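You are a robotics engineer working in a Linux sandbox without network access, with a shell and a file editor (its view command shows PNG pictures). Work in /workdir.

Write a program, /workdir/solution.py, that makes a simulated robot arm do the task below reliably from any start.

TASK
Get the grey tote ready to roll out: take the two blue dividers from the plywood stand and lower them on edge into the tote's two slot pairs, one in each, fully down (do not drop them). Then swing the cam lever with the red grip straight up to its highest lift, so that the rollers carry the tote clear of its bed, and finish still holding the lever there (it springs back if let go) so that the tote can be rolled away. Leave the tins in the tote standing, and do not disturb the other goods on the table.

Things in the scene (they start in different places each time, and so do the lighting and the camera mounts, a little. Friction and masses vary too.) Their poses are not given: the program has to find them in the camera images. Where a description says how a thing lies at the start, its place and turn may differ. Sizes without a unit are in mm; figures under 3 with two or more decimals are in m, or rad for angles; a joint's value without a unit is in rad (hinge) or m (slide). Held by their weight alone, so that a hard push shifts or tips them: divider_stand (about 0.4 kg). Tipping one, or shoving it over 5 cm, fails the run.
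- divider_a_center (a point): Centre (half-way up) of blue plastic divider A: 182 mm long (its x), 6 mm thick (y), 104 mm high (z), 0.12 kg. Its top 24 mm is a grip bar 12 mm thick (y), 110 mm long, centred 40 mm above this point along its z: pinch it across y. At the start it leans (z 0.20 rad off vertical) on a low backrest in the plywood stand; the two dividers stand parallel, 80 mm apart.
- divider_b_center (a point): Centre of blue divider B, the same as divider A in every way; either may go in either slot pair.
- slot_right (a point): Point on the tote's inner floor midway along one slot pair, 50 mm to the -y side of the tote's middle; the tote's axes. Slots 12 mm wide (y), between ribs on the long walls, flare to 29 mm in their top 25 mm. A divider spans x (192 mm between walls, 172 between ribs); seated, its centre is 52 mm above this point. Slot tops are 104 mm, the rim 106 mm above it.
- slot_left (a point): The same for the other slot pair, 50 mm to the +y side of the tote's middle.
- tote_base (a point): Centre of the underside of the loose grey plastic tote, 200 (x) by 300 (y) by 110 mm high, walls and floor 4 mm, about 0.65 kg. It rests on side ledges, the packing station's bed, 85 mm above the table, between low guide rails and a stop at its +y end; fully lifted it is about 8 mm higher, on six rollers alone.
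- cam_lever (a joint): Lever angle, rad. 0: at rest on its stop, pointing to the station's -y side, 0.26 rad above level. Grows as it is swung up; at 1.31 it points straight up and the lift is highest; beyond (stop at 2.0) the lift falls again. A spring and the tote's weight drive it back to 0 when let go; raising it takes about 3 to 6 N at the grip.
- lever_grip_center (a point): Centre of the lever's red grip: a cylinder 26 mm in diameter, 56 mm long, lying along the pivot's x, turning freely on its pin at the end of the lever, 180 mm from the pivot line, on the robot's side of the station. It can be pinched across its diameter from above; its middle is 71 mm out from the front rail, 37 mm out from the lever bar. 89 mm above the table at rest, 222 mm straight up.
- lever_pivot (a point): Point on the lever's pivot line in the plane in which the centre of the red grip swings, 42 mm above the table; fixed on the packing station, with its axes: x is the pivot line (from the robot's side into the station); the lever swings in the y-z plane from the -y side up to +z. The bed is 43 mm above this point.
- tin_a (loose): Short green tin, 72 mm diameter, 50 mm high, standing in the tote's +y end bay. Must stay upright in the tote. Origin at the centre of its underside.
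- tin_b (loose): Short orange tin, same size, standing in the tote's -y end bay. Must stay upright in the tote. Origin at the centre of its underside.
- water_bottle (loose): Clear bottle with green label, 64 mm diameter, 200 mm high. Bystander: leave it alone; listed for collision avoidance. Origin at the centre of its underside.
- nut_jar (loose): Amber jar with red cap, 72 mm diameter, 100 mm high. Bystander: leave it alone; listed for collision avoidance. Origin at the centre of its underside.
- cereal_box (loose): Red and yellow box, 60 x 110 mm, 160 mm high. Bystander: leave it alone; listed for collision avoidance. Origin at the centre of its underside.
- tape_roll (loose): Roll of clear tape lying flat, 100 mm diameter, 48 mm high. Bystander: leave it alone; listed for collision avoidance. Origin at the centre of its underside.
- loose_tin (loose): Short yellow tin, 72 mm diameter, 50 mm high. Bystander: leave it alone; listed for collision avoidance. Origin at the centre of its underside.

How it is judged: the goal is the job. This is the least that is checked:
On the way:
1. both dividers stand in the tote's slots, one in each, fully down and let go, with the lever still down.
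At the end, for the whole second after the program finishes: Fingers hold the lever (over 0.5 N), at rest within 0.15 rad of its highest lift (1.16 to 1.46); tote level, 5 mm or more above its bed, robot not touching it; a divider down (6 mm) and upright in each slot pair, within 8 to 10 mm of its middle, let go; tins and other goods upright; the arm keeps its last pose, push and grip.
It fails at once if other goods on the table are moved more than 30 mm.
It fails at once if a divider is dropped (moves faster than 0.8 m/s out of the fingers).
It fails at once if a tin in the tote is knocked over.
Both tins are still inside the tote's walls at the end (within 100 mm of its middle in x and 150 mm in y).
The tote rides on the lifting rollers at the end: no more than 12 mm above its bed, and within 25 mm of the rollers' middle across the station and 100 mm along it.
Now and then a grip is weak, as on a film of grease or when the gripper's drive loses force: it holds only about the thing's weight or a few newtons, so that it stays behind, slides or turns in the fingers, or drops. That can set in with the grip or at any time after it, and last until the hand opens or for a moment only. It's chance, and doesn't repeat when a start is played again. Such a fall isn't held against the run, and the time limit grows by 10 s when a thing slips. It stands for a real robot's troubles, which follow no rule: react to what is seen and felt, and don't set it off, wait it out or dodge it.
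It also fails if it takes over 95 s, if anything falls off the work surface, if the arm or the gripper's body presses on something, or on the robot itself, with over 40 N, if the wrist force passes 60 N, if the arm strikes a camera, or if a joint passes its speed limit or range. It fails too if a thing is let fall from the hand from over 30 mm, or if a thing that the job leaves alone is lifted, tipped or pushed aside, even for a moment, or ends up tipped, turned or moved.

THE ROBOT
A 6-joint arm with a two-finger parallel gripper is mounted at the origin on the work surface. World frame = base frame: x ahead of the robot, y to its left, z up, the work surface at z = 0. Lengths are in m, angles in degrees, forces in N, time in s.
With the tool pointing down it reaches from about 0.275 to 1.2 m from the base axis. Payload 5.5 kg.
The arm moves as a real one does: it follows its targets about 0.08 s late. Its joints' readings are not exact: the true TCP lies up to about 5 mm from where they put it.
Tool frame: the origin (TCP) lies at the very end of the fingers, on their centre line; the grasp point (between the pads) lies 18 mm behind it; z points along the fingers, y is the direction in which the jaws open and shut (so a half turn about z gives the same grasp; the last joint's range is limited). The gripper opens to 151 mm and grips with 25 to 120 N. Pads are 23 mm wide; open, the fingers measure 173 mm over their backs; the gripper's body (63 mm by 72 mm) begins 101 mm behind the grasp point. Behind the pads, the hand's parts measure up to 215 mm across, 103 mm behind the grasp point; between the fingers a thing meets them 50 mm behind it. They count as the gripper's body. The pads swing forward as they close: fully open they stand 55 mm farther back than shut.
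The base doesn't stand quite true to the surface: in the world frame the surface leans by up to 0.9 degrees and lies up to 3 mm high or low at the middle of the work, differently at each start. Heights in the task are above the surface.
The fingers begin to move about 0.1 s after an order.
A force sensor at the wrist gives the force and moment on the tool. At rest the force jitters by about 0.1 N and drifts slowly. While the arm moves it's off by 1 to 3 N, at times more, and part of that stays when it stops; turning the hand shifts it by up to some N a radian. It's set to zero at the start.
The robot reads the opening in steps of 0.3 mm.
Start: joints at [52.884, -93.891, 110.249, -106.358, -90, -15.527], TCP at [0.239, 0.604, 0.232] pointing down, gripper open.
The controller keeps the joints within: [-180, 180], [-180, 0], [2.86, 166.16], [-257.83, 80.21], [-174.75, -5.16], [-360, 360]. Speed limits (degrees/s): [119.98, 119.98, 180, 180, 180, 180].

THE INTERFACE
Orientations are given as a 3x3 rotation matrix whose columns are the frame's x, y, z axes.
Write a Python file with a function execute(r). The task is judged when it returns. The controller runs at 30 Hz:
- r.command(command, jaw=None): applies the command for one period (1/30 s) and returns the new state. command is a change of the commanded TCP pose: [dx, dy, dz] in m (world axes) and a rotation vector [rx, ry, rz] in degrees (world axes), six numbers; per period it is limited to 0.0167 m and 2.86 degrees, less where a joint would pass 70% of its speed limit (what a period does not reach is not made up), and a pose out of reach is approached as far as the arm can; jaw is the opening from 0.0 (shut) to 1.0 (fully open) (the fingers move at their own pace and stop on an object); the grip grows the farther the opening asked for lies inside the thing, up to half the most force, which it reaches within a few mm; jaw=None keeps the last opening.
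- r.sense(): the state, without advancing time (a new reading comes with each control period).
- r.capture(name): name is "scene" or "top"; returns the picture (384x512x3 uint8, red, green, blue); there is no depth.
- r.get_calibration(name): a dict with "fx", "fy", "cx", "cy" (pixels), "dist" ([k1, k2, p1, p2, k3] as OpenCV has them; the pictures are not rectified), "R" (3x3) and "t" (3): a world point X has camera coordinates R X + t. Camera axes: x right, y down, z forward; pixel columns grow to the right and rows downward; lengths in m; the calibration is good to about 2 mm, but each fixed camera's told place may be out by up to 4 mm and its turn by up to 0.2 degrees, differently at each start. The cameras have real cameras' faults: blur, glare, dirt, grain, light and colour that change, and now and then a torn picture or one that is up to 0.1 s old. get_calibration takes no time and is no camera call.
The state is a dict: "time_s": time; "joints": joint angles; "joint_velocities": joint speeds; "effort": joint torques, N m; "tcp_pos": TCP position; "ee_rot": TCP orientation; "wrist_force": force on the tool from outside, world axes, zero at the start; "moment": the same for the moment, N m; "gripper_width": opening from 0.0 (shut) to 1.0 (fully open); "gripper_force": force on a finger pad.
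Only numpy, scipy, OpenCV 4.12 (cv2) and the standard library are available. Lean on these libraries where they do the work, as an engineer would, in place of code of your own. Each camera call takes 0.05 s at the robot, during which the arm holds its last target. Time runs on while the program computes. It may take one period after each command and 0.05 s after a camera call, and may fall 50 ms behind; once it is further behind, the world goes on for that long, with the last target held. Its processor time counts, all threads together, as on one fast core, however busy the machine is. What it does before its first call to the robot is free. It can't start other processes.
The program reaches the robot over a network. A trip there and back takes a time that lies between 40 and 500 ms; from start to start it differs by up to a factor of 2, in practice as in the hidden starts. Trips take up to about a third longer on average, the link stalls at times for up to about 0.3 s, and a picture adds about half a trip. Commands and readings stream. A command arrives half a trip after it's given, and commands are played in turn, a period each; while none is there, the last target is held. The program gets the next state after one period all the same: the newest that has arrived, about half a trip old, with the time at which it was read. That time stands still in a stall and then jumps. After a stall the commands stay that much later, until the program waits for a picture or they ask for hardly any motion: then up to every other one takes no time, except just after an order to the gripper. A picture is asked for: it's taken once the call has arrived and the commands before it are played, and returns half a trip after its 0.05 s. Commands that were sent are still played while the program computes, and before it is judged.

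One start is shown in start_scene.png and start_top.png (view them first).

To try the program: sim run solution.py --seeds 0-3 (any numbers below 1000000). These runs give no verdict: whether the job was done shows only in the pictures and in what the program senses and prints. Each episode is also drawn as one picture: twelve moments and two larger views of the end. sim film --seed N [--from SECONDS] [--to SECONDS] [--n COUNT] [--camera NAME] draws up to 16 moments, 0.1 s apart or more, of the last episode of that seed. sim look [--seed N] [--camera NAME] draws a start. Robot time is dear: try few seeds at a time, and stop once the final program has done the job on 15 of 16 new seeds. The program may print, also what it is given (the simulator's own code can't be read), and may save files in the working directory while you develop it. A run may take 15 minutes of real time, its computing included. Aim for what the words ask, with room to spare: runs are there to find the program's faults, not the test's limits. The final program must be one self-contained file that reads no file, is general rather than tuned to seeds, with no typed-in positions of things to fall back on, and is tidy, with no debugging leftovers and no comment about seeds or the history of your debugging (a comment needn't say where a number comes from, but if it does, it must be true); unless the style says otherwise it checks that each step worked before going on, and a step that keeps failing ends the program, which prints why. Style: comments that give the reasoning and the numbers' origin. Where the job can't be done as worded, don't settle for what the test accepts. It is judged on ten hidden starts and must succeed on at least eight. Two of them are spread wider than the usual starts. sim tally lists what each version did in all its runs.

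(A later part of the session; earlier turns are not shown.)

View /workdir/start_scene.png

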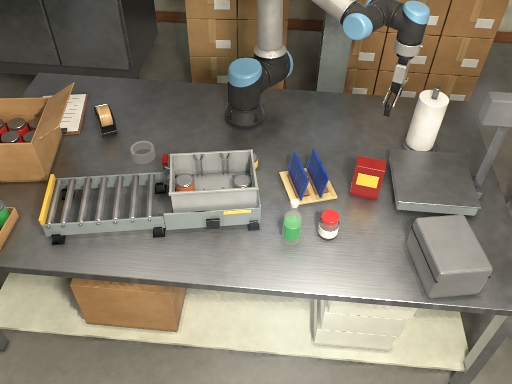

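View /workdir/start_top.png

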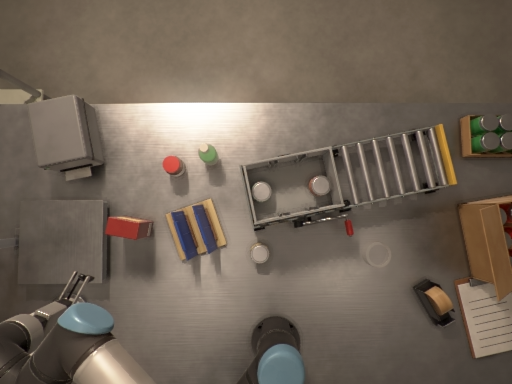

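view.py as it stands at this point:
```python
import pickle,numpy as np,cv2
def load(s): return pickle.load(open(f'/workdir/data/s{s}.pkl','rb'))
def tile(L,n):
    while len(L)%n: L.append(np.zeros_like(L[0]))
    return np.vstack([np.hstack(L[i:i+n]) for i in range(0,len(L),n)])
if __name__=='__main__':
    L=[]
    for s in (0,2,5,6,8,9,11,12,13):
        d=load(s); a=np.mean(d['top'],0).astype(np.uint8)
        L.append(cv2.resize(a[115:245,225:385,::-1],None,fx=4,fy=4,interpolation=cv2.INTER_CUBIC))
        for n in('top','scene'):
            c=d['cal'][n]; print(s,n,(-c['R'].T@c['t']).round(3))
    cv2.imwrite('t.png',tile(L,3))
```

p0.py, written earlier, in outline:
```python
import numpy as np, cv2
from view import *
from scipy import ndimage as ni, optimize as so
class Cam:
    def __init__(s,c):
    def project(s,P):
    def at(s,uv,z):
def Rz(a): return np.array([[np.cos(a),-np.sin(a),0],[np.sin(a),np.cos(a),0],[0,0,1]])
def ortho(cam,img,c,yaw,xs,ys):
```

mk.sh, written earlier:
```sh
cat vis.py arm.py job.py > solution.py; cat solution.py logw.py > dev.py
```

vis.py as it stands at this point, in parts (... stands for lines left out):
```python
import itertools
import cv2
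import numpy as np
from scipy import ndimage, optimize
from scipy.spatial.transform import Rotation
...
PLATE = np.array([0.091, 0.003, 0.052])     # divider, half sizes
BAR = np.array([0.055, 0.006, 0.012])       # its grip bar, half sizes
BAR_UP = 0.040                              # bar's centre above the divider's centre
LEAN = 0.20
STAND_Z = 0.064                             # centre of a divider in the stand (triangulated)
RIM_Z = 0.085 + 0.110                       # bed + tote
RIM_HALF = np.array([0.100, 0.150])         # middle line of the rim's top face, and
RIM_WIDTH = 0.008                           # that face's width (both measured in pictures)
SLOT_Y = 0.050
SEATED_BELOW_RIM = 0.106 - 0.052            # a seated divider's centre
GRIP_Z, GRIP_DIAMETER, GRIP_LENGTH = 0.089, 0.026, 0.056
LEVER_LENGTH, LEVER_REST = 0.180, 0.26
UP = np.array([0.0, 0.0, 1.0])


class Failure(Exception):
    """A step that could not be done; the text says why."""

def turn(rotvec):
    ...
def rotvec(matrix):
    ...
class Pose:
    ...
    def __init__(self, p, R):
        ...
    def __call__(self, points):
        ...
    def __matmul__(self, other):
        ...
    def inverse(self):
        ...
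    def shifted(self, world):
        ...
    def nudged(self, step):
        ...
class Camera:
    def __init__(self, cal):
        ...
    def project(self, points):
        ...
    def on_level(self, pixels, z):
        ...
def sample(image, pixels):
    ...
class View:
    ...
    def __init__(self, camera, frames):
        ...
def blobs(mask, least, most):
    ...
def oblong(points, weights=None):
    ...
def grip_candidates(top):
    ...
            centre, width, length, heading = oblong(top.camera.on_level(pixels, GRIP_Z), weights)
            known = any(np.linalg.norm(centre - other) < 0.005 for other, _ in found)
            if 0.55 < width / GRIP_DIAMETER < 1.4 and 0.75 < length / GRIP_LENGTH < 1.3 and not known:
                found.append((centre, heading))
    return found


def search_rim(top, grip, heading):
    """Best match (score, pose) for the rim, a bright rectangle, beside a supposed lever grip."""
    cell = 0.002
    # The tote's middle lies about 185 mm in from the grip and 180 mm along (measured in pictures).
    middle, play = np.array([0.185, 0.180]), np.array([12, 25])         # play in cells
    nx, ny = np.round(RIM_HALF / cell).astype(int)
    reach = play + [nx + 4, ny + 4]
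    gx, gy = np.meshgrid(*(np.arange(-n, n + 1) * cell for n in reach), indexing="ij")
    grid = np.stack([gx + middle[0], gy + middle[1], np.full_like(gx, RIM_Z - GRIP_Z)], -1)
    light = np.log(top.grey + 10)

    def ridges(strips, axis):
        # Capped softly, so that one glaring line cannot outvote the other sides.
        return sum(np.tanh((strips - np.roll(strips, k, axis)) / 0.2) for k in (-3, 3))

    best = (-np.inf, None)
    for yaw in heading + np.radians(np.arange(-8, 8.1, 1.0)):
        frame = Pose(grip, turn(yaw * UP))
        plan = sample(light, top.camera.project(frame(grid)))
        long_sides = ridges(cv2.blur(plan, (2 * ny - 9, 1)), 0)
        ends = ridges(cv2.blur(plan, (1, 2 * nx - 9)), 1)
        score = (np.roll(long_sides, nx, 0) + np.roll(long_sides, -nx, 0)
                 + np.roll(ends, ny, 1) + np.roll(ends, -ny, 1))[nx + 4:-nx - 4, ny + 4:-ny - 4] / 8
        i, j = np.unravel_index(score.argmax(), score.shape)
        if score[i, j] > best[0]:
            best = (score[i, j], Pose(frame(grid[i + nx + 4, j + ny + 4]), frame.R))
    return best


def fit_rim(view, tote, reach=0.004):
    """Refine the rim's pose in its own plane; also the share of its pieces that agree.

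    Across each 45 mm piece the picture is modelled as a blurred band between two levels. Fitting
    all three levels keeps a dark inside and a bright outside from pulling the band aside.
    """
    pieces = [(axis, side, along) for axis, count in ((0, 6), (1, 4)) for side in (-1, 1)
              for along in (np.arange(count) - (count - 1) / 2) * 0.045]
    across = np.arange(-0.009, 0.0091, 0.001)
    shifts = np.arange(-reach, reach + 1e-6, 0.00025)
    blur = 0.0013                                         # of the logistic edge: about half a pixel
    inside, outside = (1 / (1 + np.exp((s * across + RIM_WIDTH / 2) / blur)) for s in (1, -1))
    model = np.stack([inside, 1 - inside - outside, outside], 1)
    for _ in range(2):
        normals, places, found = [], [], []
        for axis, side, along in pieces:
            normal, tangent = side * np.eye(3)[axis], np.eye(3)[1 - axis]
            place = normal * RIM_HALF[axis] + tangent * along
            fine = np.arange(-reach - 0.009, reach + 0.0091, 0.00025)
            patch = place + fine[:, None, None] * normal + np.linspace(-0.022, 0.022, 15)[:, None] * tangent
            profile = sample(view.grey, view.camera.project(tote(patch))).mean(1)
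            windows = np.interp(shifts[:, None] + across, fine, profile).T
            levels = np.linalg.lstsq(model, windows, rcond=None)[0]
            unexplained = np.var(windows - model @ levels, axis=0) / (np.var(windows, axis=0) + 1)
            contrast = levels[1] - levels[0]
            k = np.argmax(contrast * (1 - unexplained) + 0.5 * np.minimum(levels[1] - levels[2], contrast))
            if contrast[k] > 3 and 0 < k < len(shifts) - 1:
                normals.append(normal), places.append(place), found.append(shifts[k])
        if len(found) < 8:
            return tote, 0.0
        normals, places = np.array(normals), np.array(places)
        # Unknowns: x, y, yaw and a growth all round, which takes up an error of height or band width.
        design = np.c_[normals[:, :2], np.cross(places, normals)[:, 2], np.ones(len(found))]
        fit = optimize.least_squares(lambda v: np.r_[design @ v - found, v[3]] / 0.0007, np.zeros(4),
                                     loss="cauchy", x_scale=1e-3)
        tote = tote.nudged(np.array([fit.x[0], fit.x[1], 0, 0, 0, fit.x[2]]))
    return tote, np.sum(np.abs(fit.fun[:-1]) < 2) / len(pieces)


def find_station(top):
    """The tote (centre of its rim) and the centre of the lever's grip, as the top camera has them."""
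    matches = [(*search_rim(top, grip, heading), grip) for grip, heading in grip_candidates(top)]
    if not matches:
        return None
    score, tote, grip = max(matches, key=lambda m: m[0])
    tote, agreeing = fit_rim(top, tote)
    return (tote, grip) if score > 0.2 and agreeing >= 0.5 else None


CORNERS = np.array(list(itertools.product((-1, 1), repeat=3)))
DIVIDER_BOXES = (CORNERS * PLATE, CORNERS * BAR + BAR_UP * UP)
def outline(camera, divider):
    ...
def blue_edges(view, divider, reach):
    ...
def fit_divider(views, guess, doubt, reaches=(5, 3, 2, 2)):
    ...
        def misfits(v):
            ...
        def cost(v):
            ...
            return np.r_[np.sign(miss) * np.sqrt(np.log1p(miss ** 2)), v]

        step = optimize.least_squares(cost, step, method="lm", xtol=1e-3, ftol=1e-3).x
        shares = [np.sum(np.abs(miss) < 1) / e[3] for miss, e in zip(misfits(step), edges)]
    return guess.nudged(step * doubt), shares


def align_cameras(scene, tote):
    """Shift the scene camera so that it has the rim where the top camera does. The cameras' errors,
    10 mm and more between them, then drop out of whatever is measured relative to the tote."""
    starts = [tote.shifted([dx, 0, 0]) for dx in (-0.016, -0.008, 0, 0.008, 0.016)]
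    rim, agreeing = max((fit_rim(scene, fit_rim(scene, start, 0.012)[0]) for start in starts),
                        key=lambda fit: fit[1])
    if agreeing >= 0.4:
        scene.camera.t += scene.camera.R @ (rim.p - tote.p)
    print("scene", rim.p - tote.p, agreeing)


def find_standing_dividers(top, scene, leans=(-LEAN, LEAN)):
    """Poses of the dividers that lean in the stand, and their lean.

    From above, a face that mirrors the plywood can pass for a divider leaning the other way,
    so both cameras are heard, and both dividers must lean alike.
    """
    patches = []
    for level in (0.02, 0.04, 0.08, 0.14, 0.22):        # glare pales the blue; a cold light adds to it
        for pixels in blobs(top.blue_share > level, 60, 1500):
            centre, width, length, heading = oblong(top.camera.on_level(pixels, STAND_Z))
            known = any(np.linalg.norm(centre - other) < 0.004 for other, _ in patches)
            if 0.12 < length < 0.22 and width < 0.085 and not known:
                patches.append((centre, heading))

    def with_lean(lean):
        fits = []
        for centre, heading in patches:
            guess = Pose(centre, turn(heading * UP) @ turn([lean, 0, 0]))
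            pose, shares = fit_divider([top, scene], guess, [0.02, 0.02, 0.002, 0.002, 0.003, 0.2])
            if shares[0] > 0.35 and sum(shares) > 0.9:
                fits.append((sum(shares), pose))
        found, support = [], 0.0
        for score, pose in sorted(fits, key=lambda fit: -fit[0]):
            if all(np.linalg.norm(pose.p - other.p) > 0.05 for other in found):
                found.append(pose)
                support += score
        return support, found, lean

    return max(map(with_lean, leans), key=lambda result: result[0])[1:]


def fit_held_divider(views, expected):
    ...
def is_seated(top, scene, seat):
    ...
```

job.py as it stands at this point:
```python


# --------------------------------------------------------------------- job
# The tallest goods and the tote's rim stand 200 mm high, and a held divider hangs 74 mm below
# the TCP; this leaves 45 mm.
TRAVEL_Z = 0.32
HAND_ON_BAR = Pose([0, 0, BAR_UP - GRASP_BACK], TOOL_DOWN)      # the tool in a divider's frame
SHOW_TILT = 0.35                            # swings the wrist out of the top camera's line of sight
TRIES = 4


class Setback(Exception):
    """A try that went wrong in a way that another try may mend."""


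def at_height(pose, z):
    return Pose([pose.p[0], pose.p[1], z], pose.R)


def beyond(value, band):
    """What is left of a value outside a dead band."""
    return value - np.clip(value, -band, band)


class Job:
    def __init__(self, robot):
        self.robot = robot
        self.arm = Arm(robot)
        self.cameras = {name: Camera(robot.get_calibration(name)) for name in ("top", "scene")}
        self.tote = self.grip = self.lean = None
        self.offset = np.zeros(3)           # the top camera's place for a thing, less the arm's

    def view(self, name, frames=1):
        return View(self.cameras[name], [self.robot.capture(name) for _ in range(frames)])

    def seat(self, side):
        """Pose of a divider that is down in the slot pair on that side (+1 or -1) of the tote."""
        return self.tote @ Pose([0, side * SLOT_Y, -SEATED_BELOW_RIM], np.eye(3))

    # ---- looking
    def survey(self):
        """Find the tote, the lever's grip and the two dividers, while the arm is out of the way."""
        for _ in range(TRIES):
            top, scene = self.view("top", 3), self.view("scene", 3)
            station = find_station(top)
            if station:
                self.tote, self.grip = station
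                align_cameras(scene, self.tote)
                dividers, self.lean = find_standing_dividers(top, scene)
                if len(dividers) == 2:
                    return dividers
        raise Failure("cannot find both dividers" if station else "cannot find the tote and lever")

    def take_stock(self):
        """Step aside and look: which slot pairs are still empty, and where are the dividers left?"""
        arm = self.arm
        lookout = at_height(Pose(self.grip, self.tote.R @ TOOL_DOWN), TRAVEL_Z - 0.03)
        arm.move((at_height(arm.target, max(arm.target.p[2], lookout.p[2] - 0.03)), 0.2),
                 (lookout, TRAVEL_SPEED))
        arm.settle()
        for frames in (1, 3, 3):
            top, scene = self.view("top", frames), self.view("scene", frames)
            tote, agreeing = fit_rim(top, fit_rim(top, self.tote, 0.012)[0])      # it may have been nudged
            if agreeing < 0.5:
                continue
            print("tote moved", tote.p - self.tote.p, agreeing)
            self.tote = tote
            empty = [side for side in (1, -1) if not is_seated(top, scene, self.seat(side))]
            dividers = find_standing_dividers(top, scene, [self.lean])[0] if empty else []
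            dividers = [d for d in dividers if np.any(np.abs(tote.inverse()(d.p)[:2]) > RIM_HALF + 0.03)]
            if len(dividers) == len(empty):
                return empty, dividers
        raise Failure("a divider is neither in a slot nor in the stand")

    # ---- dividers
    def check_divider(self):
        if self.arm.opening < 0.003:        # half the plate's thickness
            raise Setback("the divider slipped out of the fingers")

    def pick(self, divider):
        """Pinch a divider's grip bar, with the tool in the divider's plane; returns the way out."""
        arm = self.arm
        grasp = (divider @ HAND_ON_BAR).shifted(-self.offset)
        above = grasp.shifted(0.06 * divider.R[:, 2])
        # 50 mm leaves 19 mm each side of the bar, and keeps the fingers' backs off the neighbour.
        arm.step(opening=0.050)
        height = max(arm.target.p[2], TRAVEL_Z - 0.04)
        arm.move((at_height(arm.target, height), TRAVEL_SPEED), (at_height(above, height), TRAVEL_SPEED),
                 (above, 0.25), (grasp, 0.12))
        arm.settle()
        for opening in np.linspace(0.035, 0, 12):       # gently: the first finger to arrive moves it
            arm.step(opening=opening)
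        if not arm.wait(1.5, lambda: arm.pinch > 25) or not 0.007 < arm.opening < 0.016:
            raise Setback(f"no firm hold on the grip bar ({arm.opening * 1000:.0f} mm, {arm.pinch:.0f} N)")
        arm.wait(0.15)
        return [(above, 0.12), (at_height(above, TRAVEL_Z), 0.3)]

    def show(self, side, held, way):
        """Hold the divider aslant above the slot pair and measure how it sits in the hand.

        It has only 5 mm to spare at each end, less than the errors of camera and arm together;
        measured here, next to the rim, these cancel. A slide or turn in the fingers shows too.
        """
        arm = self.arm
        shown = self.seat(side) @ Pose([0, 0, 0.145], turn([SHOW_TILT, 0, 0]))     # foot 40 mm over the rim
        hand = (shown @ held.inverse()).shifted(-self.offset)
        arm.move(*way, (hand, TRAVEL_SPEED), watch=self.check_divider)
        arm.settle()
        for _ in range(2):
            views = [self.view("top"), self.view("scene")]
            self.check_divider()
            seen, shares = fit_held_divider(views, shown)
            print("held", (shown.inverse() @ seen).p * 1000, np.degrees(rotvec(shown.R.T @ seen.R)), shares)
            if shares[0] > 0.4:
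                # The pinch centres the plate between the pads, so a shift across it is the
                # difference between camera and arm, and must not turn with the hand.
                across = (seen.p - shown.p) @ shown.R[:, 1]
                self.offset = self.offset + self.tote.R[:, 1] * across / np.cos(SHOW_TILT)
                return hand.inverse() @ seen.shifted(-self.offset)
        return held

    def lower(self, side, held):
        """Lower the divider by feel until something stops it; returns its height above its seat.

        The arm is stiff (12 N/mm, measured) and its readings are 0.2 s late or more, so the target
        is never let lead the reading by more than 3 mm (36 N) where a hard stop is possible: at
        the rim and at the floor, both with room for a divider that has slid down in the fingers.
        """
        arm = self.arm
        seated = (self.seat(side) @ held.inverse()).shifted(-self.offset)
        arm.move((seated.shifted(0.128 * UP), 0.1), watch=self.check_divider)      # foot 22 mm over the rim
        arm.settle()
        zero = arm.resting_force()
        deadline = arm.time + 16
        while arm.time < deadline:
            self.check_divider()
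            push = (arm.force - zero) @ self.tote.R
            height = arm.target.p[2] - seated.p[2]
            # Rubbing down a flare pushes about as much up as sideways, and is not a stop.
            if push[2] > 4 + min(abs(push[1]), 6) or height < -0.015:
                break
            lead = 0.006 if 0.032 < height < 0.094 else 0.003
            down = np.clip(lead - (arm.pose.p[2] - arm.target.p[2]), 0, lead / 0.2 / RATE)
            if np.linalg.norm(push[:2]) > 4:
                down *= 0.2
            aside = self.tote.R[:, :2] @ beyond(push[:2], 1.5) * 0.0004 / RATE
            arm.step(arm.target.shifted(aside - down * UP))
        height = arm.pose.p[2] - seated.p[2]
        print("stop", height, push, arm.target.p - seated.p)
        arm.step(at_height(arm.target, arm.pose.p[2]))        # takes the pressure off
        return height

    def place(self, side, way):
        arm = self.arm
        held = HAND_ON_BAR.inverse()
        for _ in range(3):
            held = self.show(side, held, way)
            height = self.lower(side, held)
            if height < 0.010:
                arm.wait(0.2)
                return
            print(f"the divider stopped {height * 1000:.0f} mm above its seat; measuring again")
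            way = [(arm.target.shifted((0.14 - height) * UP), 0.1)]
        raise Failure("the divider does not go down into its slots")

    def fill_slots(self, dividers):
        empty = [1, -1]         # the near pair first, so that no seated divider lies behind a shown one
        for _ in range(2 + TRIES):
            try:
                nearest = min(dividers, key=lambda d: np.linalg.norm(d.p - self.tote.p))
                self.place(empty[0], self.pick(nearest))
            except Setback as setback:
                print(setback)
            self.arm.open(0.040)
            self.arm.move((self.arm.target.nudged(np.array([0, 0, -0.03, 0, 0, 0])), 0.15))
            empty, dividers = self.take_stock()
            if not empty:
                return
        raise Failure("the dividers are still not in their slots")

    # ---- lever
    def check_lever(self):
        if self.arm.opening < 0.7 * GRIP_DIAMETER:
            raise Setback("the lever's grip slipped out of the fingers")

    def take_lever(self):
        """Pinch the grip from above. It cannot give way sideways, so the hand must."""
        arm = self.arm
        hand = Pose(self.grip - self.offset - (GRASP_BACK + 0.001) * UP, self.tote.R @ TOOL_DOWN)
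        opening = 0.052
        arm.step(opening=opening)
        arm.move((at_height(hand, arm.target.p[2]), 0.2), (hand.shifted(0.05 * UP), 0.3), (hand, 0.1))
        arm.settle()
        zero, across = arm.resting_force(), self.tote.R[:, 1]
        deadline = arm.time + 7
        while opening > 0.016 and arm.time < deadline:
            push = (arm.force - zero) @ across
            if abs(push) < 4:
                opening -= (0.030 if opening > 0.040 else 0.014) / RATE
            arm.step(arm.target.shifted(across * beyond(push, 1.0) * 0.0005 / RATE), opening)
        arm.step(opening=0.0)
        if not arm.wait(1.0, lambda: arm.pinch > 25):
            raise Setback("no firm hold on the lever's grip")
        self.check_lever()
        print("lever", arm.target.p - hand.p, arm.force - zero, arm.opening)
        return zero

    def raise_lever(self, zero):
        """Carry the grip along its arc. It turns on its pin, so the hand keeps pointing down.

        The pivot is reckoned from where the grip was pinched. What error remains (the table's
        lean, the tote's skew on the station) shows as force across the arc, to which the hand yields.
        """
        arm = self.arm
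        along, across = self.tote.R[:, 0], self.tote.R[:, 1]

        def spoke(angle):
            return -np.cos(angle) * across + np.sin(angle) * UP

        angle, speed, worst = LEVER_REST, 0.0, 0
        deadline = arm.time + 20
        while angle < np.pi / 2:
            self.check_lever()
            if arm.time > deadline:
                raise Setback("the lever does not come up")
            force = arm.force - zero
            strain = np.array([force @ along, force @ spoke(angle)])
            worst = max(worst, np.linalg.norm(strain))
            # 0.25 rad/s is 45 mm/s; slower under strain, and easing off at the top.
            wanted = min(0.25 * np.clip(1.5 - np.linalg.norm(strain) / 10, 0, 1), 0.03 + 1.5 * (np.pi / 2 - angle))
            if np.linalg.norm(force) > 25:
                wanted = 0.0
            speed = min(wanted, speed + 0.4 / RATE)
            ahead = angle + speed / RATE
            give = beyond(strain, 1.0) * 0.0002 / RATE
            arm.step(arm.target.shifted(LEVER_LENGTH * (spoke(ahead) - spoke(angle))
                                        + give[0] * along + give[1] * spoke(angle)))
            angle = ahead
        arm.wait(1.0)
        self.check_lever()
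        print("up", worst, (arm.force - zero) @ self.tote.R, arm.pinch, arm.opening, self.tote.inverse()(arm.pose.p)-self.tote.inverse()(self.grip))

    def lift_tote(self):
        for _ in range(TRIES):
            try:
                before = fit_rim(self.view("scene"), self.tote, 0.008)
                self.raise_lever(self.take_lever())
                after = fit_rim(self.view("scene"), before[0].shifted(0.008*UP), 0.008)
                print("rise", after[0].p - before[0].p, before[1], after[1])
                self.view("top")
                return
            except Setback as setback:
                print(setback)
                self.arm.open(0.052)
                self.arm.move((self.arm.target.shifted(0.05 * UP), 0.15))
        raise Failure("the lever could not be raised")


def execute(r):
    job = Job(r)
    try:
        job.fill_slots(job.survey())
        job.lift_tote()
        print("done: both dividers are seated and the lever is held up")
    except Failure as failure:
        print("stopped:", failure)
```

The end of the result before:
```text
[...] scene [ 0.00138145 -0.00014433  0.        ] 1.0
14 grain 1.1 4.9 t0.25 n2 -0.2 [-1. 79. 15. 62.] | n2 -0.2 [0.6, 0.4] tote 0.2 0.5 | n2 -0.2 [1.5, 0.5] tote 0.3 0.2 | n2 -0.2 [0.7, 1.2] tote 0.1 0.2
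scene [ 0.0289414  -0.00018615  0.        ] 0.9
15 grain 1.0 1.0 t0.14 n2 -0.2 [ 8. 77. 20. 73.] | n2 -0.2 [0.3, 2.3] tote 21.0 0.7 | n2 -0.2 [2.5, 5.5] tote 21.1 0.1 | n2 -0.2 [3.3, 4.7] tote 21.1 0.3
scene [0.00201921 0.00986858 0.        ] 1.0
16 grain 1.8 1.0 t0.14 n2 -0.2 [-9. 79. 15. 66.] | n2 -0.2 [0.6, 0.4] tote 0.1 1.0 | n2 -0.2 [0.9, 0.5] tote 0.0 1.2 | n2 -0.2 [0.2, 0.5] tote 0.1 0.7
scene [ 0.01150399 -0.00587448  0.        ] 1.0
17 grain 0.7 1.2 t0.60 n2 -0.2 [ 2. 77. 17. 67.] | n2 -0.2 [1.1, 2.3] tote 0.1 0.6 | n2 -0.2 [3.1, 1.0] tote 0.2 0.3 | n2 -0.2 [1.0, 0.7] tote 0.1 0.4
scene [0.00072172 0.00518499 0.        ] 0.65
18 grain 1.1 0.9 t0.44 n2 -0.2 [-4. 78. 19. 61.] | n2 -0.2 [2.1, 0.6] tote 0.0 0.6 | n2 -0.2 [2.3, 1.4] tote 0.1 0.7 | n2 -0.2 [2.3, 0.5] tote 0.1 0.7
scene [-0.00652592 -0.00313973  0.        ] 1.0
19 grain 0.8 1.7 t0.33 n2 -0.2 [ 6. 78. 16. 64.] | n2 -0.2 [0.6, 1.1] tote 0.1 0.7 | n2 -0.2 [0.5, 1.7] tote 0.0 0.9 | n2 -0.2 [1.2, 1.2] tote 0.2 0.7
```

```bash
cd /workdir; cat > p6.py <<'E'
from view import *
from vis import *
import p0
T=[]
for s in (15,12,0):
    d=load(s); top=View(Camera(d['cal']['top']),d['top']); tote,grip=find_station(top); print(tote.inverse()(grip))
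    xs=np.arange(-.15,.15,.0006);ys=np.arange(-.19,.19,.0006)
    for n in('top','scene'):
        o=p0.ortho(p0.Cam(d['cal'][n]),d[n][0],tote.p,rotvec(tote.R)[2],xs,ys)[...,::-1].copy()
        for a in(-1,1):
            for b in np.arange(-.15,.151,.03): cv2.circle(o,(int((b+.19)/.0006),int((a*.1+.15)/.0006)),2,(0,0,255),-1)
            for b in np.arange(-.1,.101,.02): cv2.circle(o,(int((a*.15+.19)/.0006),int((b+.15)/.0006)),2,(0,0,255),-1)
        T.append(o)
cv2.imwrite('t.png',tile(T,2))
E
python3 p6.py
```

View /workdir/t.png

```text
[-0.16770069 -0.1679604  -0.106     ]
[-0.18794358 -0.17283456 -0.106     ]
[-0.19289702 -0.18321023 -0.106     ]
```

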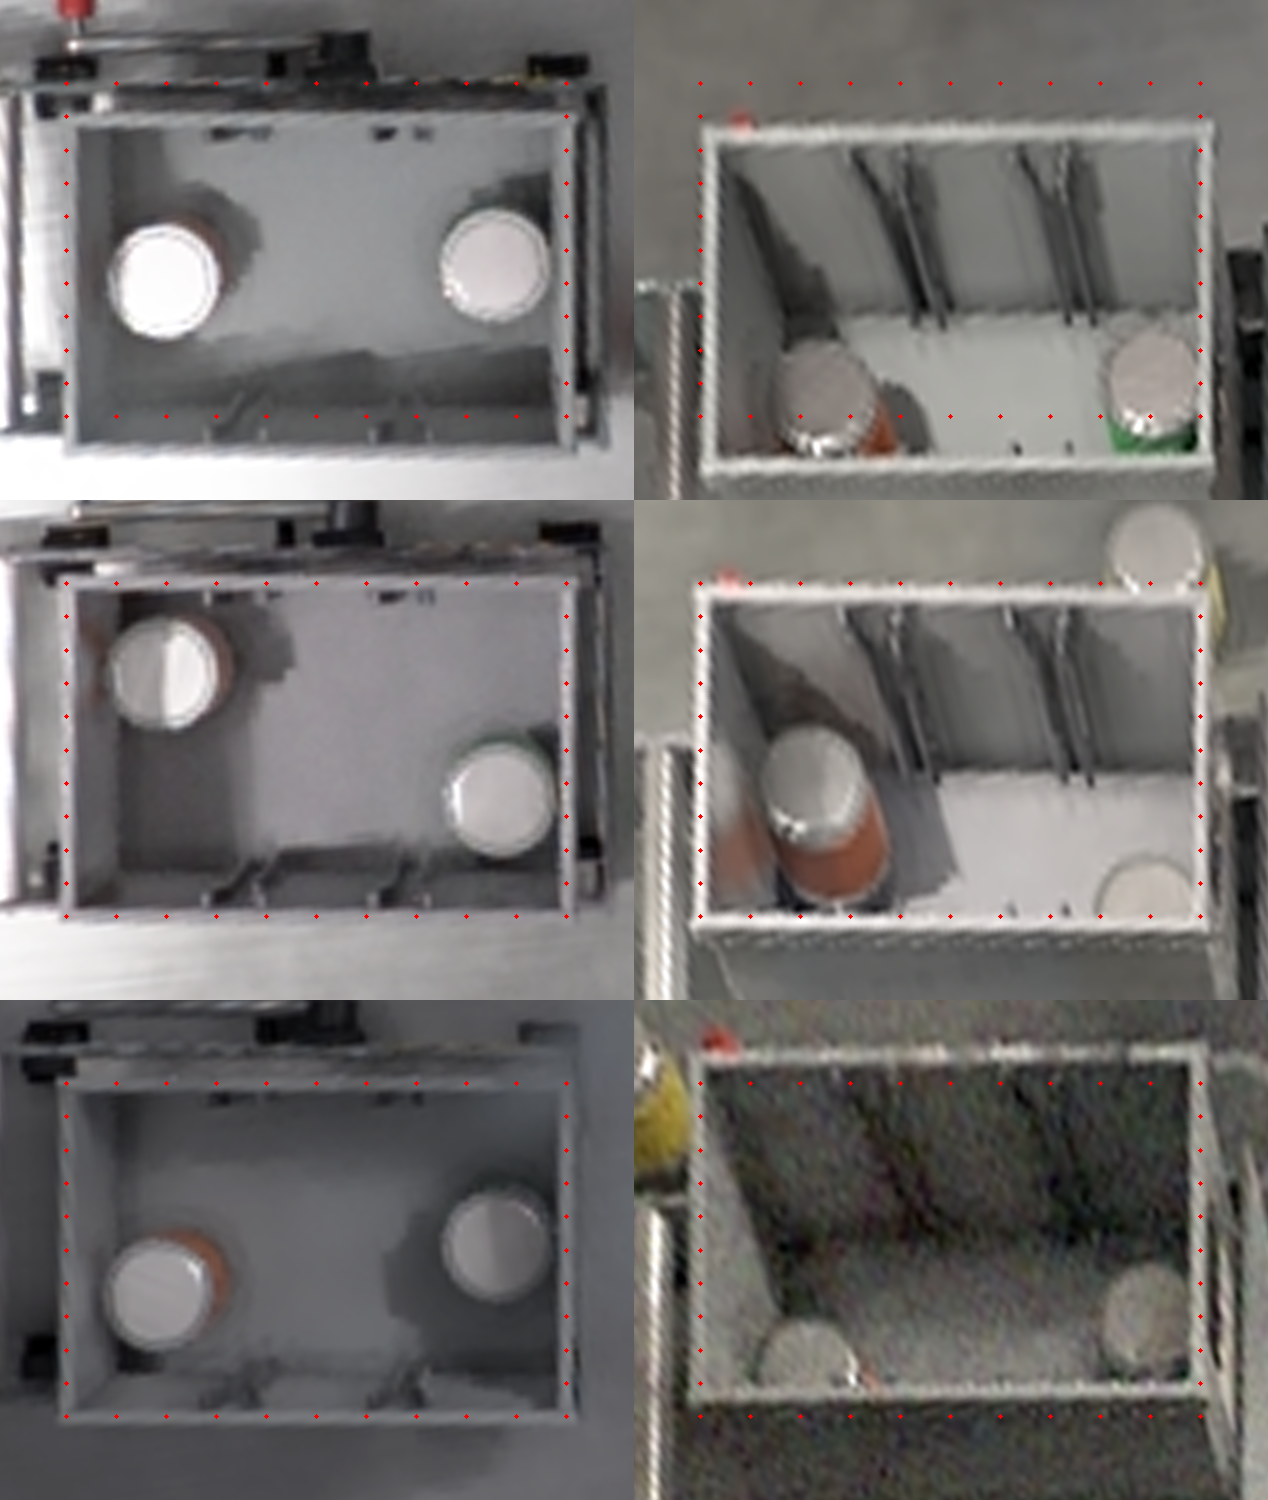

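```bash
cd /workdir; python3 - <<'E'
s=open('vis.py').read()
i=s.index("def search_rim"); j=s.index("def fit_rim")
s=s[:i]+'''def search_rim(view, guess, play, degrees):
    """Best match (score, pose) for the tote's rim within `play` (x, y) and `degrees` of a guess."""
    cell = 0.002
    nx, ny = np.round(RIM_HALF / cell).astype(int)
    reach = np.round(np.array(play) / cell).astype(int) + [nx + 4, ny + 4]
    gx, gy = np.meshgrid(*(np.arange(-n, n + 1) * cell for n in reach), indexing="ij")
    grid = np.stack([gx, gy, np.zeros_like(gx)], -1)
    light = np.log(view.grey + 10)

    def sides(strips, half, axis):
        # The rim is brighter than the inside of the tote; what lies outside may be brighter or darker.
        # Steps are capped softly, so that one glaring line cannot outvote the other sides.
        total = 0
        for out in (-1, 1):
            rim, inside, outside = (np.roll(strips, -out * k, axis) for k in (half, half - 3, half + 3))
            total = total + np.tanh((rim - inside) / 0.2) + 0.5 * np.tanh(np.abs(rim - outside) / 0.2)
        return total

    best = (-np.inf, None)
    for yaw in np.radians(np.arange(-degrees, degrees + 0.1)):
        frame = Pose(guess.p, turn(yaw * UP) @ guess.R)
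        plan = sample(light, view.camera.project(frame(grid)))
        score = sides(cv2.blur(plan, (2 * ny - 9, 1)), nx, 0) + sides(cv2.blur(plan, (1, 2 * nx - 9)), ny, 1)
        score = score[nx + 4:-nx - 4, ny + 4:-ny - 4] / 6
        i, j = np.unravel_index(score.argmax(), score.shape)
        if score[i, j] > best[0]:
            best = (score[i, j], Pose(frame(grid[i + nx + 4, j + ny + 4]), frame.R))
    return best


'''+s[j:]
s=s.replace("def fit_rim(view, tote, reach=0.004):","def fit_rim(view, tote):")
s=s.replace("    shifts = np.arange(-reach,","    reach = 0.004\n    shifts = np.arange(-reach,")
s=s.replace("k = np.argmax(contrast * (1 - unexplained) + 0.5 * np.minimum(levels[1] - levels[2], contrast))","k = np.argmin(unexplained + (contrast < 3))")
i=s.index("def find_station"); j=s.index("CORNERS =")
s=s[:i]+'''def find_rim(view, guess, play, degrees=2):
    """The tote (the centre of its rim) near a guess, or None."""
    score, tote = search_rim(view, guess, play, degrees)
    tote, agreeing = fit_rim(view, tote)
    print("rim %.2f %.2f"%(score, agreeing), end=" ")
    return tote if score > 0.35 and agreeing >= 0.4 else None


def find_station(top):
    """The tote and the centre of the lever's grip, or None. Of the red patches, the grip is the
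    one with a rim beside it. The guide rails leave the tote little play across the station."""
    matches = []
    for grip, heading in grip_candidates(top):
        guess = Pose(grip, turn(heading * UP)) @ Pose([*TOTE_FROM_GRIP, RIM_Z - GRIP_Z], np.eye(3))
        matches.append((*search_rim(top, guess, (0.04, 0.06), 8), grip))
    if not matches:
        return None
    _, rough, grip = max(matches, key=lambda match: match[0])
    # The rim's heading is far better than the short grip's, so look again, narrowly.
    guess = Pose(grip, rough.R) @ Pose([*TOTE_FROM_GRIP, RIM_Z - GRIP_Z], np.eye(3))
    tote = find_rim(top, guess, (0.012, 0.05))
    return tote and (tote, grip)


'''+s[j:]
s=s.replace("LEVER_LENGTH, LEVER_REST","TOTE_FROM_GRIP = (0.189, 0.177)             # x, y of the tote's middle (mean over pictures of starts)\nLEVER_LENGTH, LEVER_REST",1)
i=s.index("    starts = [tote.shifted"); j=s.index("def find_standing_dividers")
s=s[:i]+'''    rim = find_rim(scene, tote, (0.026, 0.016))
    if rim:
        scene.camera.t += scene.camera.R @ (rim.p - tote.p)
        print("scene", ((rim.p - tote.p)*1e3).round(1))


'''+s[j:]
open('vis.py','w').write(s)
s=open('job.py').read()
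s=s.replace('''            tote, agreeing = fit_rim(top, fit_rim(top, self.tote, 0.012)[0])      # it may have been nudged
            if agreeing < 0.5:
                continue
            print("tote moved", tote.p - self.tote.p, agreeing)
''','''            tote = find_rim(top, self.tote, (0.008, 0.02)) or self.tote       # it may have been nudged
            print("tote moved", tote.p - self.tote.p)
''')
s=s.replace('''before = fit_rim(self.view("scene"), self.tote, 0.008)''','''before = find_rim(self.view("scene"), self.tote, (.008,.008))''').replace('''after = fit_rim(self.view("scene"), before[0].shifted(0.008*UP), 0.008)''','''after = find_rim(self.view("scene"), before, (.016,.008))''').replace("after[0].p - before[0].p, before[1], after[1]","after.p - before.p")
open('job.py','w').write(s)
E
cat > p7.py <<'E'
from view import *
from vis import *
import time
for s in range(20):
    d=load(s); ct,cs=Camera(d['cal']['top']),Camera(d['cal']['scene']); top=View(ct,d['top']); print(s,end=' '); t=time.time()
    tote,grip=find_station(top); print('%.2f'%(time.time()-t),(tote.p*1e3).round(1),np.degrees(rotvec(tote.R)[2]).round(2),(tote.inverse()(grip)*1e3).round(1)[:2],end=' '); align_cameras(View(cs,d['scene']),tote)
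E
python3 p7.py; python3 p4.py | sed 's/rim [0-9. ]*//g' | grep -v ^scene
```

```text
0 rim 0.86 1.00 0.21 [611.7 -76.7 195. ] -8.17 [-193.1 -182.7] rim 0.94 0.95 scene [-16.4   0.5   0. ]
1 rim 0.80 1.00 0.15 [ 589.9 -156.   195. ] 10.25 [-190.5 -175.4] rim 0.92 0.95 scene [ 8.5 -4.6  0. ]
2 rim 0.86 1.00 0.17 [633.5 -89.  195. ] -7.62 [-186.9 -181.5] rim 0.80 0.90 scene [1.2 5.8 0. ]
3 rim 0.86 0.90 0.17 [675.2 -73.  195. ] 2.46 [-185.7 -175.1] rim 0.72 0.95 scene [4.2 1.8 0. ]
4 rim 0.93 1.00 0.12 [623.5 -25.9 195. ] -7.63 [-189.7 -176.1] rim 0.95 0.95 scene [-4.8 -0.2  0. ]
5 rim 0.77 1.00 0.11 [700.6 -20.4 195. ] -3.78 [-184.1 -172.8] rim 0.93 0.90 scene [ 2.2 -3.1  0. ]
6 rim 0.87 0.95 0.15 [660.8 -27.7 195. ] -1.01 [-193.7 -179.3] rim 0.97 0.85 scene [4.1 0.6 0. ]
7 rim 0.88 0.85 0.27 [ 635.8 -108.4  195. ] -3.8 [-190.1 -180.6] rim 0.87 1.00 scene [-2.7  3.4  0. ]
8 rim 0.98 1.00 0.08 [607.1 -66.  195. ] 6.91 [-192.5 -176.2] rim 0.96 0.95 scene [7.1 1.  0. ]
9 rim 0.83 1.00 1.29 [701.5 -89.5 195. ] 7.47 [-193.7 -183.5] rim 0.93 0.95 scene [-2.7  2.4  0. ]
10 rim 0.91 1.00 0.48 [654.8 -62.  195. ] -5.28 [-191.8 -166.2] rim 0.95 0.80 scene [5.8 4.5 0. ]
11 rim 0.84 1.00 0.14 [602.6 -20.1 195. ] -8.46 [-185.2 -187.1] rim 0.94 0.90 scene [ 2.3 -3.2  0. ]
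12 rim 0.94 1.00 0.14 [627.2 -51.  195. ] -5.61 [-187.4 -173.1] rim 0.90 0.80 scene [ 5.3 -1.9  0. ]
13 rim 0.80 1.00 0.59 [659.5 -92.4 195. ] -4.14 [-186.  -187.2] rim 0.89 1.00 scene [ 0.6 -0.2  0. ]
14 rim 0.92 1.00 0.08 [ 620.6 -117.9  195. ] 9.06 [-192.  -178.4] rim 0.88 1.00 scene [2.8 0.1 0. ]
15 rim 0.87 1.00 0.08 [619.6 -12.7 195. ] -7.98 [-188.2 -168.8] rim 0.89 0.90 scene [8.4 1.7 0. ]
16 rim 0.92 1.00 0.12 [ 675.8 -118.2  195. ] -1.18 [-192.6 -167.1] rim 0.98 1.00 scene [2.3 9.4 0. ]
17 rim 0.88 1.00 0.20 [ 648.5 -107.   195. ] -1.1 [-185.8 -170.6] rim 0.84 1.00 scene [11.7 -6.5  0. ]
18 rim 0.84 0.90 0.08 [650.2 -11.  195. ] -6.94 [-190.2 -175.9] rim 0.85 0.55 scene [2.9 4.6 0. ]
19 rim 0.84 1.00 0.34 [ 691.8 -115.   195. ] -7.27 [-188.5 -178.9] rim 0.99 1.00 scene [-6.2 -3.9  0. ]
grain 0.9 3.2 t0.25 n2 -0.2 [10. 78. 14. 66.] | n2 -0.2 [2.4, 1.5] tote 0.0 0.7 | n2 -0.2 [1.4, 2.2] tote 0.1 0.1 | n1 -0.2 [1.9] tote 0.0 0.6
grain 0.9 0.8 t0.35 n2 -0.2 [ 1. 78. 16. 64.] | n2 -0.2 [2.5, 1.5] tote 0.1 0.4 | n2 -0.2 [2.9, 2.8] tote 0.0 0.4 | n2 -0.2 [2.2, 2.0] tote 0.1 0.7
grain 2.1 1.3 t0.31 n2 -0.2 [ 8. 76. 14. 70.] | n2 -0.2 [0.4, 2.1] tote 0.1 0.9 | n2 -0.2 [1.1, 1.0] tote 0.1 0.2 | n2 -0.2 [2.6, 0.4] tote 0.1 0.4
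grain 1.0 1.1 t0.31 n2 -0.2 [ 4. 77. 14. 68.] | n2 -0.2 [1.3, 0.8] tote 0.1 1.1 | n2 -0.2 [2.4, 1.7] tote 0.1 2.1 | n2 -0.2 [1.6, 0.6] tote 0.2 0.6
grain 1.0 1.0 t0.35 n2 -0.2 [-11.  79.  14.  66.] | n2 -0.2 [2.6, 0.4] tote 0.0 0.5 | n2 -0.2 [2.6, 2.0] tote 0.1 0.8 | n2 -0.2 [1.5, 2.5] tote 0.1 0.3
grain 0.9 5.1 t0.54 n2 -0.2 [-13.  78.  11.  72.] | n2 -0.2 [3.3, 1.9] tote 0.0 0.7 | n1 -0.2 [6.8] tote 0.1 0.9 | n2 -0.2 [0.8, 5.5] tote 15.9 0.3
grain 2.6 2.1 t0.09 n2 -0.2 [-4. 79. 14. 66.] | n2 -0.2 [0.8, 0.3] tote 0.1 0.6 | n2 -0.2 [1.0, 1.6] tote 0.1 0.9 | n2 -0.2 [1.3, 0.6] tote 0.2 0.5
grain 0.9 1.0 t0.24 n2 -0.2 [-3. 78. 16. 67.] | n2 -0.2 [0.4, 0.6] tote 0.0 0.7 | n2 -0.2 [2.1, 0.9] tote 0.1 1.2 | n2 -0.2 [0.9, 2.2] tote 0.1 1.0
grain 0.9 0.9 t0.08 n2 -0.2 [-11.  78.  15.  67.] | n2 -0.2 [0.7, 0.7] tote 0.1 1.0 | n2 -0.2 [0.5, 0.9] tote 0.1 1.5 | n2 -0.2 [1.1, 0.6] tote 0.0 0.7
grain 3.1 1.6 t0.24 n2 -0.2 [11. 78. 13. 66.] | n2 -0.2 [0.7, 0.7] tote 0.0 0.6 | n2 -0.2 [2.0, 1.8] tote 0.1 0.4 | n2 -0.2 [1.5, 4.1] tote 0.1 0.3
grain 1.1 1.0 t0.24 n2 -0.2 [11. 78. 17. 67.] | n2 -0.2 [1.4, 5.1] tote 0.0 0.6 | n2 -0.2 [1.4, 2.1] tote 0.1 1.0 | n2 -0.2 [1.6, 2.2] tote 0.0 0.6
grain 1.0 1.1 t0.21 n2 -0.2 [-9. 78. 14. 62.] | n2 -0.2 [0.3, 0.3] tote 0.0 0.6 | n2 -0.2 [0.7, 0.9] tote 0.1 0.5 | n2 -0.2 [1.0, 0.2] tote 0.0 0.9
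grain 1.0 1.1 t0.29 n2 -0.2 [ 3. 78. 16. 62.] | n2 -0.2 [0.5, 1.4] tote 0.1 0.6 | n2 -0.2 [0.7, 0.9] tote 0.1 0.9 | n2 -0.2 [1.2, 0.4] tote 0.0 0.1
grain 2.0 1.4 t0.41 n2 -0.2 [ 4. 79. 13. 67.] | n2 -0.2 [0.1, 0.5] tote 0.0 0.6 | n2 -0.2 [1.7, 3.1] tote 0.1 1.4 | n2 -0.2 [1.4, 1.9] tote 0.1 0.5
grain 1.1 4.9 t0.25 n2 -0.2 [-1. 78. 14. 63.] | n2 -0.2 [0.3, 0.4] tote 0.3 0.5 | n2 -0.2 [1.2, 0.5] tote 0.2 0.2 | n2 -0.2 [0.5, 1.3] tote 0.2 0.2
grain 1.0 1.0 t0.13 n2 -0.2 [ 9. 79. 16. 67.] | n2 -0.2 [0.3, 0.4] tote 0.0 0.7 | n2 -0.2 [0.8, 2.2] tote 0.1 0.1 | n2 -0.2 [2.5, 1.0] tote 0.1 0.3
grain 1.8 1.0 t0.14 n2 -0.2 [-9. 79. 15. 65.] | n2 -0.2 [0.4, 0.5] tote 0.0 1.0 | n2 -0.2 [0.9, 0.4] tote 0.0 1.2 | n2 -0.2 [0.2, 0.5] tote 0.1 0.7
grain 0.7 1.2 t0.58 n2 -0.2 [ 3. 77. 17. 67.] | n2 -0.2 [0.7, 2.5] tote 0.0 0.6 | n2 -0.2 [2.4, 0.9] tote 0.0 0.3 | n2 -0.2 [1.6, 1.1] tote 0.1 0.4
grain 1.1 0.9 t0.49 n2 -0.2 [-4. 78. 19. 62.] | n2 -0.2 [1.4, 0.2] tote 0.1 0.6 | n2 -0.2 [2.0, 0.8] tote 0.1 0.7 | n2 -0.2 [2.5, 0.7] tote 0.1 0.7
grain 0.8 1.7 t0.35 n2 -0.2 [ 6. 78. 16. 63.] | n2 -0.2 [0.7, 1.1] tote 0.0 0.6 | n2 -0.2 [0.8, 1.1] tote 0.0 0.9 | n2 -0.2 [1.8, 0.7] tote 0.0 0.7
```

```bash
cd /workdir; cat > p8.py <<'E'
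from view import *
from vis import *
import vis,io,contextlib
rng=np.random.default_rng(1)
for s in range(20):
    d=load(s); ct=Camera(d['cal']['top']); out=[]
    with contextlib.redirect_stdout(io.StringIO()): t0,g0=find_station(View(ct,d['top']))
    for k in range(10):
        im=d['top'][k%3]*rng.uniform(.5,1.1); u=ct.project(t0.p)+rng.normal(0,30,2); Y,X=np.mgrid[:384,:512]; g=rng.uniform(0,.5)*np.exp(-((X-u[0])**2+(Y-u[1])**2)/2/35**2)[...,None]
        im=im*(1-g)+255*g; im=cv2.GaussianBlur(im,(0,0),rng.uniform(.2,.9))+cv2.GaussianBlur(rng.normal(0,9,im.shape),(0,0),.6)
        f=io.StringIO()
        with contextlib.redirect_stdout(f): st=find_station(View(ct,[im.clip(0,255)]))
        e=(t0.inverse()(st[0].p)*1e3).round(1)[:2] if st else None
        if e is None or np.abs(e).max()>1: out.append((e,f.getvalue()))
    print(s,out)
E
python3 p8.py
```

```text
0 []
1 [(array([ 0. , 23.7]), 'rim 0.65 0.75 ')]
2 [(None, 'rim 0.31 0.00 '), (None, 'rim 0.48 0.35 ')]
3 []
4 []
5 []
6 []
7 []
8 []
9 [(array([-0.1,  1.1]), 'rim 0.53 0.85 ')]
10 []
11 []
12 []
13 []
14 []
15 []
16 []
17 [(array([-0. , 17.5]), 'rim 0.67 0.90 ')]
18 []
19 []
```

```bash
cd /workdir; python3 - <<'E'
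s=open('vis.py').read()
s=s.replace('''        score = score[nx + 4:-nx - 4, ny + 4:-ny - 4] / 6
''','''        score = (score / 6 - far)[nx + 4:-nx - 4, ny + 4:-ny - 4]
''').replace('''    light = np.log(view.grey + 10)
''','''    far = 0.15 * ((gx / play[0]) ** 2 + (gy / play[1]) ** 2)      # a perfect match scores 1
    light = np.log(view.grey + 10)
''')
i=s.index("def find_station"); j=s.index("CORNERS =")
s=s[:i]+'''def find_station(top, scene):
    """The tote and the centre of the lever's grip as the top camera has them, or None.

    Also shifts the scene camera so that both have the rim in the same place. The cameras' errors,
    10 mm and more between them, then drop out of whatever is measured relative to the tote.
    """
    beside = Pose([*TOTE_FROM_GRIP, RIM_Z - GRIP_Z], np.eye(3))
    matches = [(*search_rim(top, Pose(grip, turn(heading * UP)) @ beside, (0.04, 0.06), 7), grip)
               for grip, heading in grip_candidates(top)]
    if not matches:
        return None
    _, rough, grip = max(matches, key=lambda match: match[0])     # the grip has a rim beside it
    # From above, the front rail and the end stop can pass for the rim, 20 mm off. The guide rails
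    # tie the tote's x to the grip's, and the scene camera, which has no such doubles, gives its y.
    guess = Pose(grip, rough.R) @ beside
    aslant = find_rim(scene, guess, (0.04, 0.06))
    if aslant:
        guess = guess.shifted(guess.R[:, 1] * guess.inverse()(aslant.p)[1])
    tote = find_rim(top, guess, (0.012, 0.018 if aslant else 0.05))
    if tote and aslant:
        scene.camera.t += scene.camera.R @ (aslant.p - tote.p)
    return tote and (tote, grip)


'''+s[j:]
i=s.index("def align_cameras"); j=s.index("def find_standing_dividers")
s=s[:i]+s[j:]
s=s.replace("score > 0.35 and","score > 0.25 and")
open('vis.py','w').write(s)
s=open('job.py').read()
s=s.replace("find_station(top)","find_station(top, scene)").replace("                align_cameras(scene, self.tote)\n","")
open('job.py','w').write(s)
s=open('p8.py').read()
s=s.replace("find_station(View(ct,d['top']))","find_station(View(ct,d['top']),View(Camera(d['cal']['scene']),d['scene']))").replace("[im.clip(0,255)]))","[im.clip(0,255)]),View(Camera(d['cal']['scene']),[(d['scene'][0]+rng.normal(0,9,im.shape)).clip(0,255)]))")
open('p8.py','w').write(s)
E
python3 p8.py; sh mk.sh; sim run dev.py --seeds 5-12 | sed 's/np.float64//g' | cut -c1-170
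```

```text
0 []
1 []
2 [(array([-0.1, 17. ]), 'rim 0.77 0.70 rim 0.71 0.90 '), (array([ 0. , 17.3]), 'rim 0.80 0.65 rim 0.65 0.85 '), (array([ 0.1, 16.9]), 'rim 0.79 0.65 rim 0.46 0.90 ')]
3 [(array([-0. , 21.2]), 'rim 0.70 0.80 rim 0.79 0.70 '), (array([-0. , 22.6]), 'rim 0.71 0.75 rim 0.63 0.85 '), (array([ 0. , 23.3]), 'rim 0.70 0.80 rim 0.53 0.70 ')]
4 []
5 []
6 []
7 []
8 []
9 []
10 []
11 []
12 []
13 []
14 []
15 []
16 []
17 [(array([ 0. , 17.3]), 'rim 0.84 0.75 rim 0.69 0.90 '), (array([-0.1, 24.7]), 'rim 0.85 0.70 rim 0.63 0.90 '), (array([-0.1, 24.9]), 'rim 0.85 0.70 rim 0.72 0.80 '), (array([-0. , 24.7]), 'rim 0.84 0.75 rim 0.76 0.80 '), (array([-0. , 17.3]), 'rim 0.86 0.70 rim 0.61 0.80 '), (array([-0. , 24.8]), 'rim 0.85 0.70 rim 0.73 0.85 '), (array([-0.1, 17.2]), 'rim 0.83 0.70 rim 0.73 0.85 ')]
18 []
19 []
seed 5: stopped at 1.38 s: the program stopped with an error, or used up its computing time (1.38 s)
  peaks (forces smoothed over 0.04 s; joint_speed as a share of its limit): {'wrist_N': 0.04, 'joint_speed': 0.0}
  printed:
    Traceback (most recent call last):
      File "/workdir/dev.py", line 723, in execute
        try: _inner(p)
             ~~~~~~^^^
      File "/workdir/dev.py", line 701, in execute
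        job.fill_slots(job.survey())
                       ~~~~~~~~~~^^
      File "/workdir/dev.py", line 487, in survey
        station = find_station(top, scene)
      File "/workdir/dev.py", line 237, in find_station
        aslant = find_rim(scene, guess, (0.04, 0.06))
      File "/workdir/dev.py", line 218, in find_rim
        print("rim %.2f %.2f"%(score, agreeing), end=" ")
        ~~~~~^^^^^^^^^^^^^^^^^^^^^^^^^^^^^^^^^^^^^^^^^^^^
    TypeError: execute.<locals>.pr() got an unexpected keyword argument 'end'
    log 897845
seed 6: stopped at 1.27 s: the program stopped with an error, or used up its computing time (1.27 s, 0.05 s of it while the program computed)
  peaks (forces smoothed over 0.04 s; joint_speed as a share of its limit): {'wrist_N': 0.03, 'joint_speed': 0.0}
  printed:
    Traceback (most recent call last):
      File "/workdir/dev.py", line 723, in execute
        try: _inner(p)
             ~~~~~~^^^
      File "/workdir/dev.py", line 701, in execute
        job.fill_slots(job.survey())
                       ~~~~~~~~~~^^
      File "/workdir/dev.py", line 487, in survey
        station = find_station(top, scene)
      File "/workdir/dev.py", line 237, in find_station
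        aslant = find_rim(scene, guess, (0.04, 0.06))
      File "/workdir/dev.py", line 218, in find_rim
        print("rim %.2f %.2f"%(score, agreeing), end=" ")
        ~~~~~^^^^^^^^^^^^^^^^^^^^^^^^^^^^^^^^^^^^^^^^^^^^
    TypeError: execute.<locals>.pr() got an unexpected keyword argument 'end'
    log 697272
seed 7: stopped at 1.55 s: the program stopped with an error, or used up its computing time (1.55 s)
  peaks (forces smoothed over 0.04 s; joint_speed as a share of its limit): {'wrist_N': 0.04, 'joint_speed': 0.0}
  printed:
    Traceback (most recent call last):
      File "/workdir/dev.py", line 723, in execute
        try: _inner(p)
             ~~~~~~^^^
      File "/workdir/dev.py", line 701, in execute
        job.fill_slots(job.survey())
                       ~~~~~~~~~~^^
      File "/workdir/dev.py", line 487, in survey
        station = find_station(top, scene)
      File "/workdir/dev.py", line 237, in find_station
        aslant = find_rim(scene, guess, (0.04, 0.06))
      File "/workdir/dev.py", line 218, in find_rim
        print("rim %.2f %.2f"%(score, agreeing), end=" ")
        ~~~~~^^^^^^^^^^^^^^^^^^^^^^^^^^^^^^^^^^^^^^^^^^^^
    TypeError: execute.<locals>.pr() got an unexpected keyword argument 'end'
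    log 867925
seed 8: stopped at 1.13 s: the program stopped with an error, or used up its computing time (1.13 s)
  peaks (forces smoothed over 0.04 s; joint_speed as a share of its limit): {'wrist_N': 0.04, 'joint_speed': 0.0}
  printed:
    Traceback (most recent call last):
      File "/workdir/dev.py", line 723, in execute
        try: _inner(p)
             ~~~~~~^^^
      File "/workdir/dev.py", line 701, in execute
        job.fill_slots(job.survey())
                       ~~~~~~~~~~^^
      File "/workdir/dev.py", line 487, in survey
        station = find_station(top, scene)
      File "/workdir/dev.py", line 237, in find_station
        aslant = find_rim(scene, guess, (0.04, 0.06))
      File "/workdir/dev.py", line 218, in find_rim
        print("rim %.2f %.2f"%(score, agreeing), end=" ")
        ~~~~~^^^^^^^^^^^^^^^^^^^^^^^^^^^^^^^^^^^^^^^^^^^^
    TypeError: execute.<locals>.pr() got an unexpected keyword argument 'end'
    log 576258
seed 9: stopped at 1.13 s: the program stopped with an error, or used up its computing time (1.13 s)
  peaks (forces smoothed over 0.04 s; joint_speed as a share of its limit): {'wrist_N': 0.03, 'joint_speed': 0.0}
  printed:
    Traceback (most recent call last):
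      File "/workdir/dev.py", line 723, in execute
        try: _inner(p)
             ~~~~~~^^^
      File "/workdir/dev.py", line 701, in execute
        job.fill_slots(job.survey())
                       ~~~~~~~~~~^^
      File "/workdir/dev.py", line 487, in survey
        station = find_station(top, scene)
      File "/workdir/dev.py", line 237, in find_station
        aslant = find_rim(scene, guess, (0.04, 0.06))
      File "/workdir/dev.py", line 218, in find_rim
        print("rim %.2f %.2f"%(score, agreeing), end=" ")
        ~~~~~^^^^^^^^^^^^^^^^^^^^^^^^^^^^^^^^^^^^^^^^^^^^
    TypeError: execute.<locals>.pr() got an unexpected keyword argument 'end'
    log 1004068
seed 10: stopped at 1.37 s: the program stopped with an error, or used up its computing time (1.37 s)
  peaks (forces smoothed over 0.04 s; joint_speed as a share of its limit): {'wrist_N': 0.05, 'joint_speed': 0.0}
  printed:
    Traceback (most recent call last):
      File "/workdir/dev.py", line 723, in execute
        try: _inner(p)
             ~~~~~~^^^
      File "/workdir/dev.py", line 701, in execute
        job.fill_slots(job.survey())
                       ~~~~~~~~~~^^
      File "/workdir/dev.py", line 487, in survey
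        station = find_station(top, scene)
      File "/workdir/dev.py", line 237, in find_station
        aslant = find_rim(scene, guess, (0.04, 0.06))
      File "/workdir/dev.py", line 218, in find_rim
        print("rim %.2f %.2f"%(score, agreeing), end=" ")
        ~~~~~^^^^^^^^^^^^^^^^^^^^^^^^^^^^^^^^^^^^^^^^^^^^
    TypeError: execute.<locals>.pr() got an unexpected keyword argument 'end'
    log 605051
seed 11: stopped at 1.12 s: the program stopped with an error, or used up its computing time (1.12 s)
  peaks (forces smoothed over 0.04 s; joint_speed as a share of its limit): {'wrist_N': 0.06, 'joint_speed': 0.0}
  printed:
    Traceback (most recent call last):
      File "/workdir/dev.py", line 723, in execute
        try: _inner(p)
             ~~~~~~^^^
      File "/workdir/dev.py", line 701, in execute
        job.fill_slots(job.survey())
                       ~~~~~~~~~~^^
      File "/workdir/dev.py", line 487, in survey
        station = find_station(top, scene)
      File "/workdir/dev.py", line 237, in find_station
        aslant = find_rim(scene, guess, (0.04, 0.06))
      File "/workdir/dev.py", line 218, in find_rim
        print("rim %.2f %.2f"%(score, agreeing), end=" ")
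        ~~~~~^^^^^^^^^^^^^^^^^^^^^^^^^^^^^^^^^^^^^^^^^^^^
    TypeError: execute.<locals>.pr() got an unexpected keyword argument 'end'
    log 1047204
seed 12: stopped at 1.22 s: the program stopped with an error, or used up its computing time (1.22 s)
  peaks (forces smoothed over 0.04 s; joint_speed as a share of its limit): {'wrist_N': 0.03, 'joint_speed': 0.0}
  printed:
    Traceback (most recent call last):
      File "/workdir/dev.py", line 723, in execute
        try: _inner(p)
             ~~~~~~^^^
      File "/workdir/dev.py", line 701, in execute
        job.fill_slots(job.survey())
                       ~~~~~~~~~~^^
      File "/workdir/dev.py", line 487, in survey
        station = find_station(top, scene)
      File "/workdir/dev.py", line 237, in find_station
        aslant = find_rim(scene, guess, (0.04, 0.06))
      File "/workdir/dev.py", line 218, in find_rim
        print("rim %.2f %.2f"%(score, agreeing), end=" ")
        ~~~~~^^^^^^^^^^^^^^^^^^^^^^^^^^^^^^^^^^^^^^^^^^^^
    TypeError: execute.<locals>.pr() got an unexpected keyword argument 'end'
    log 772697
8 run
```

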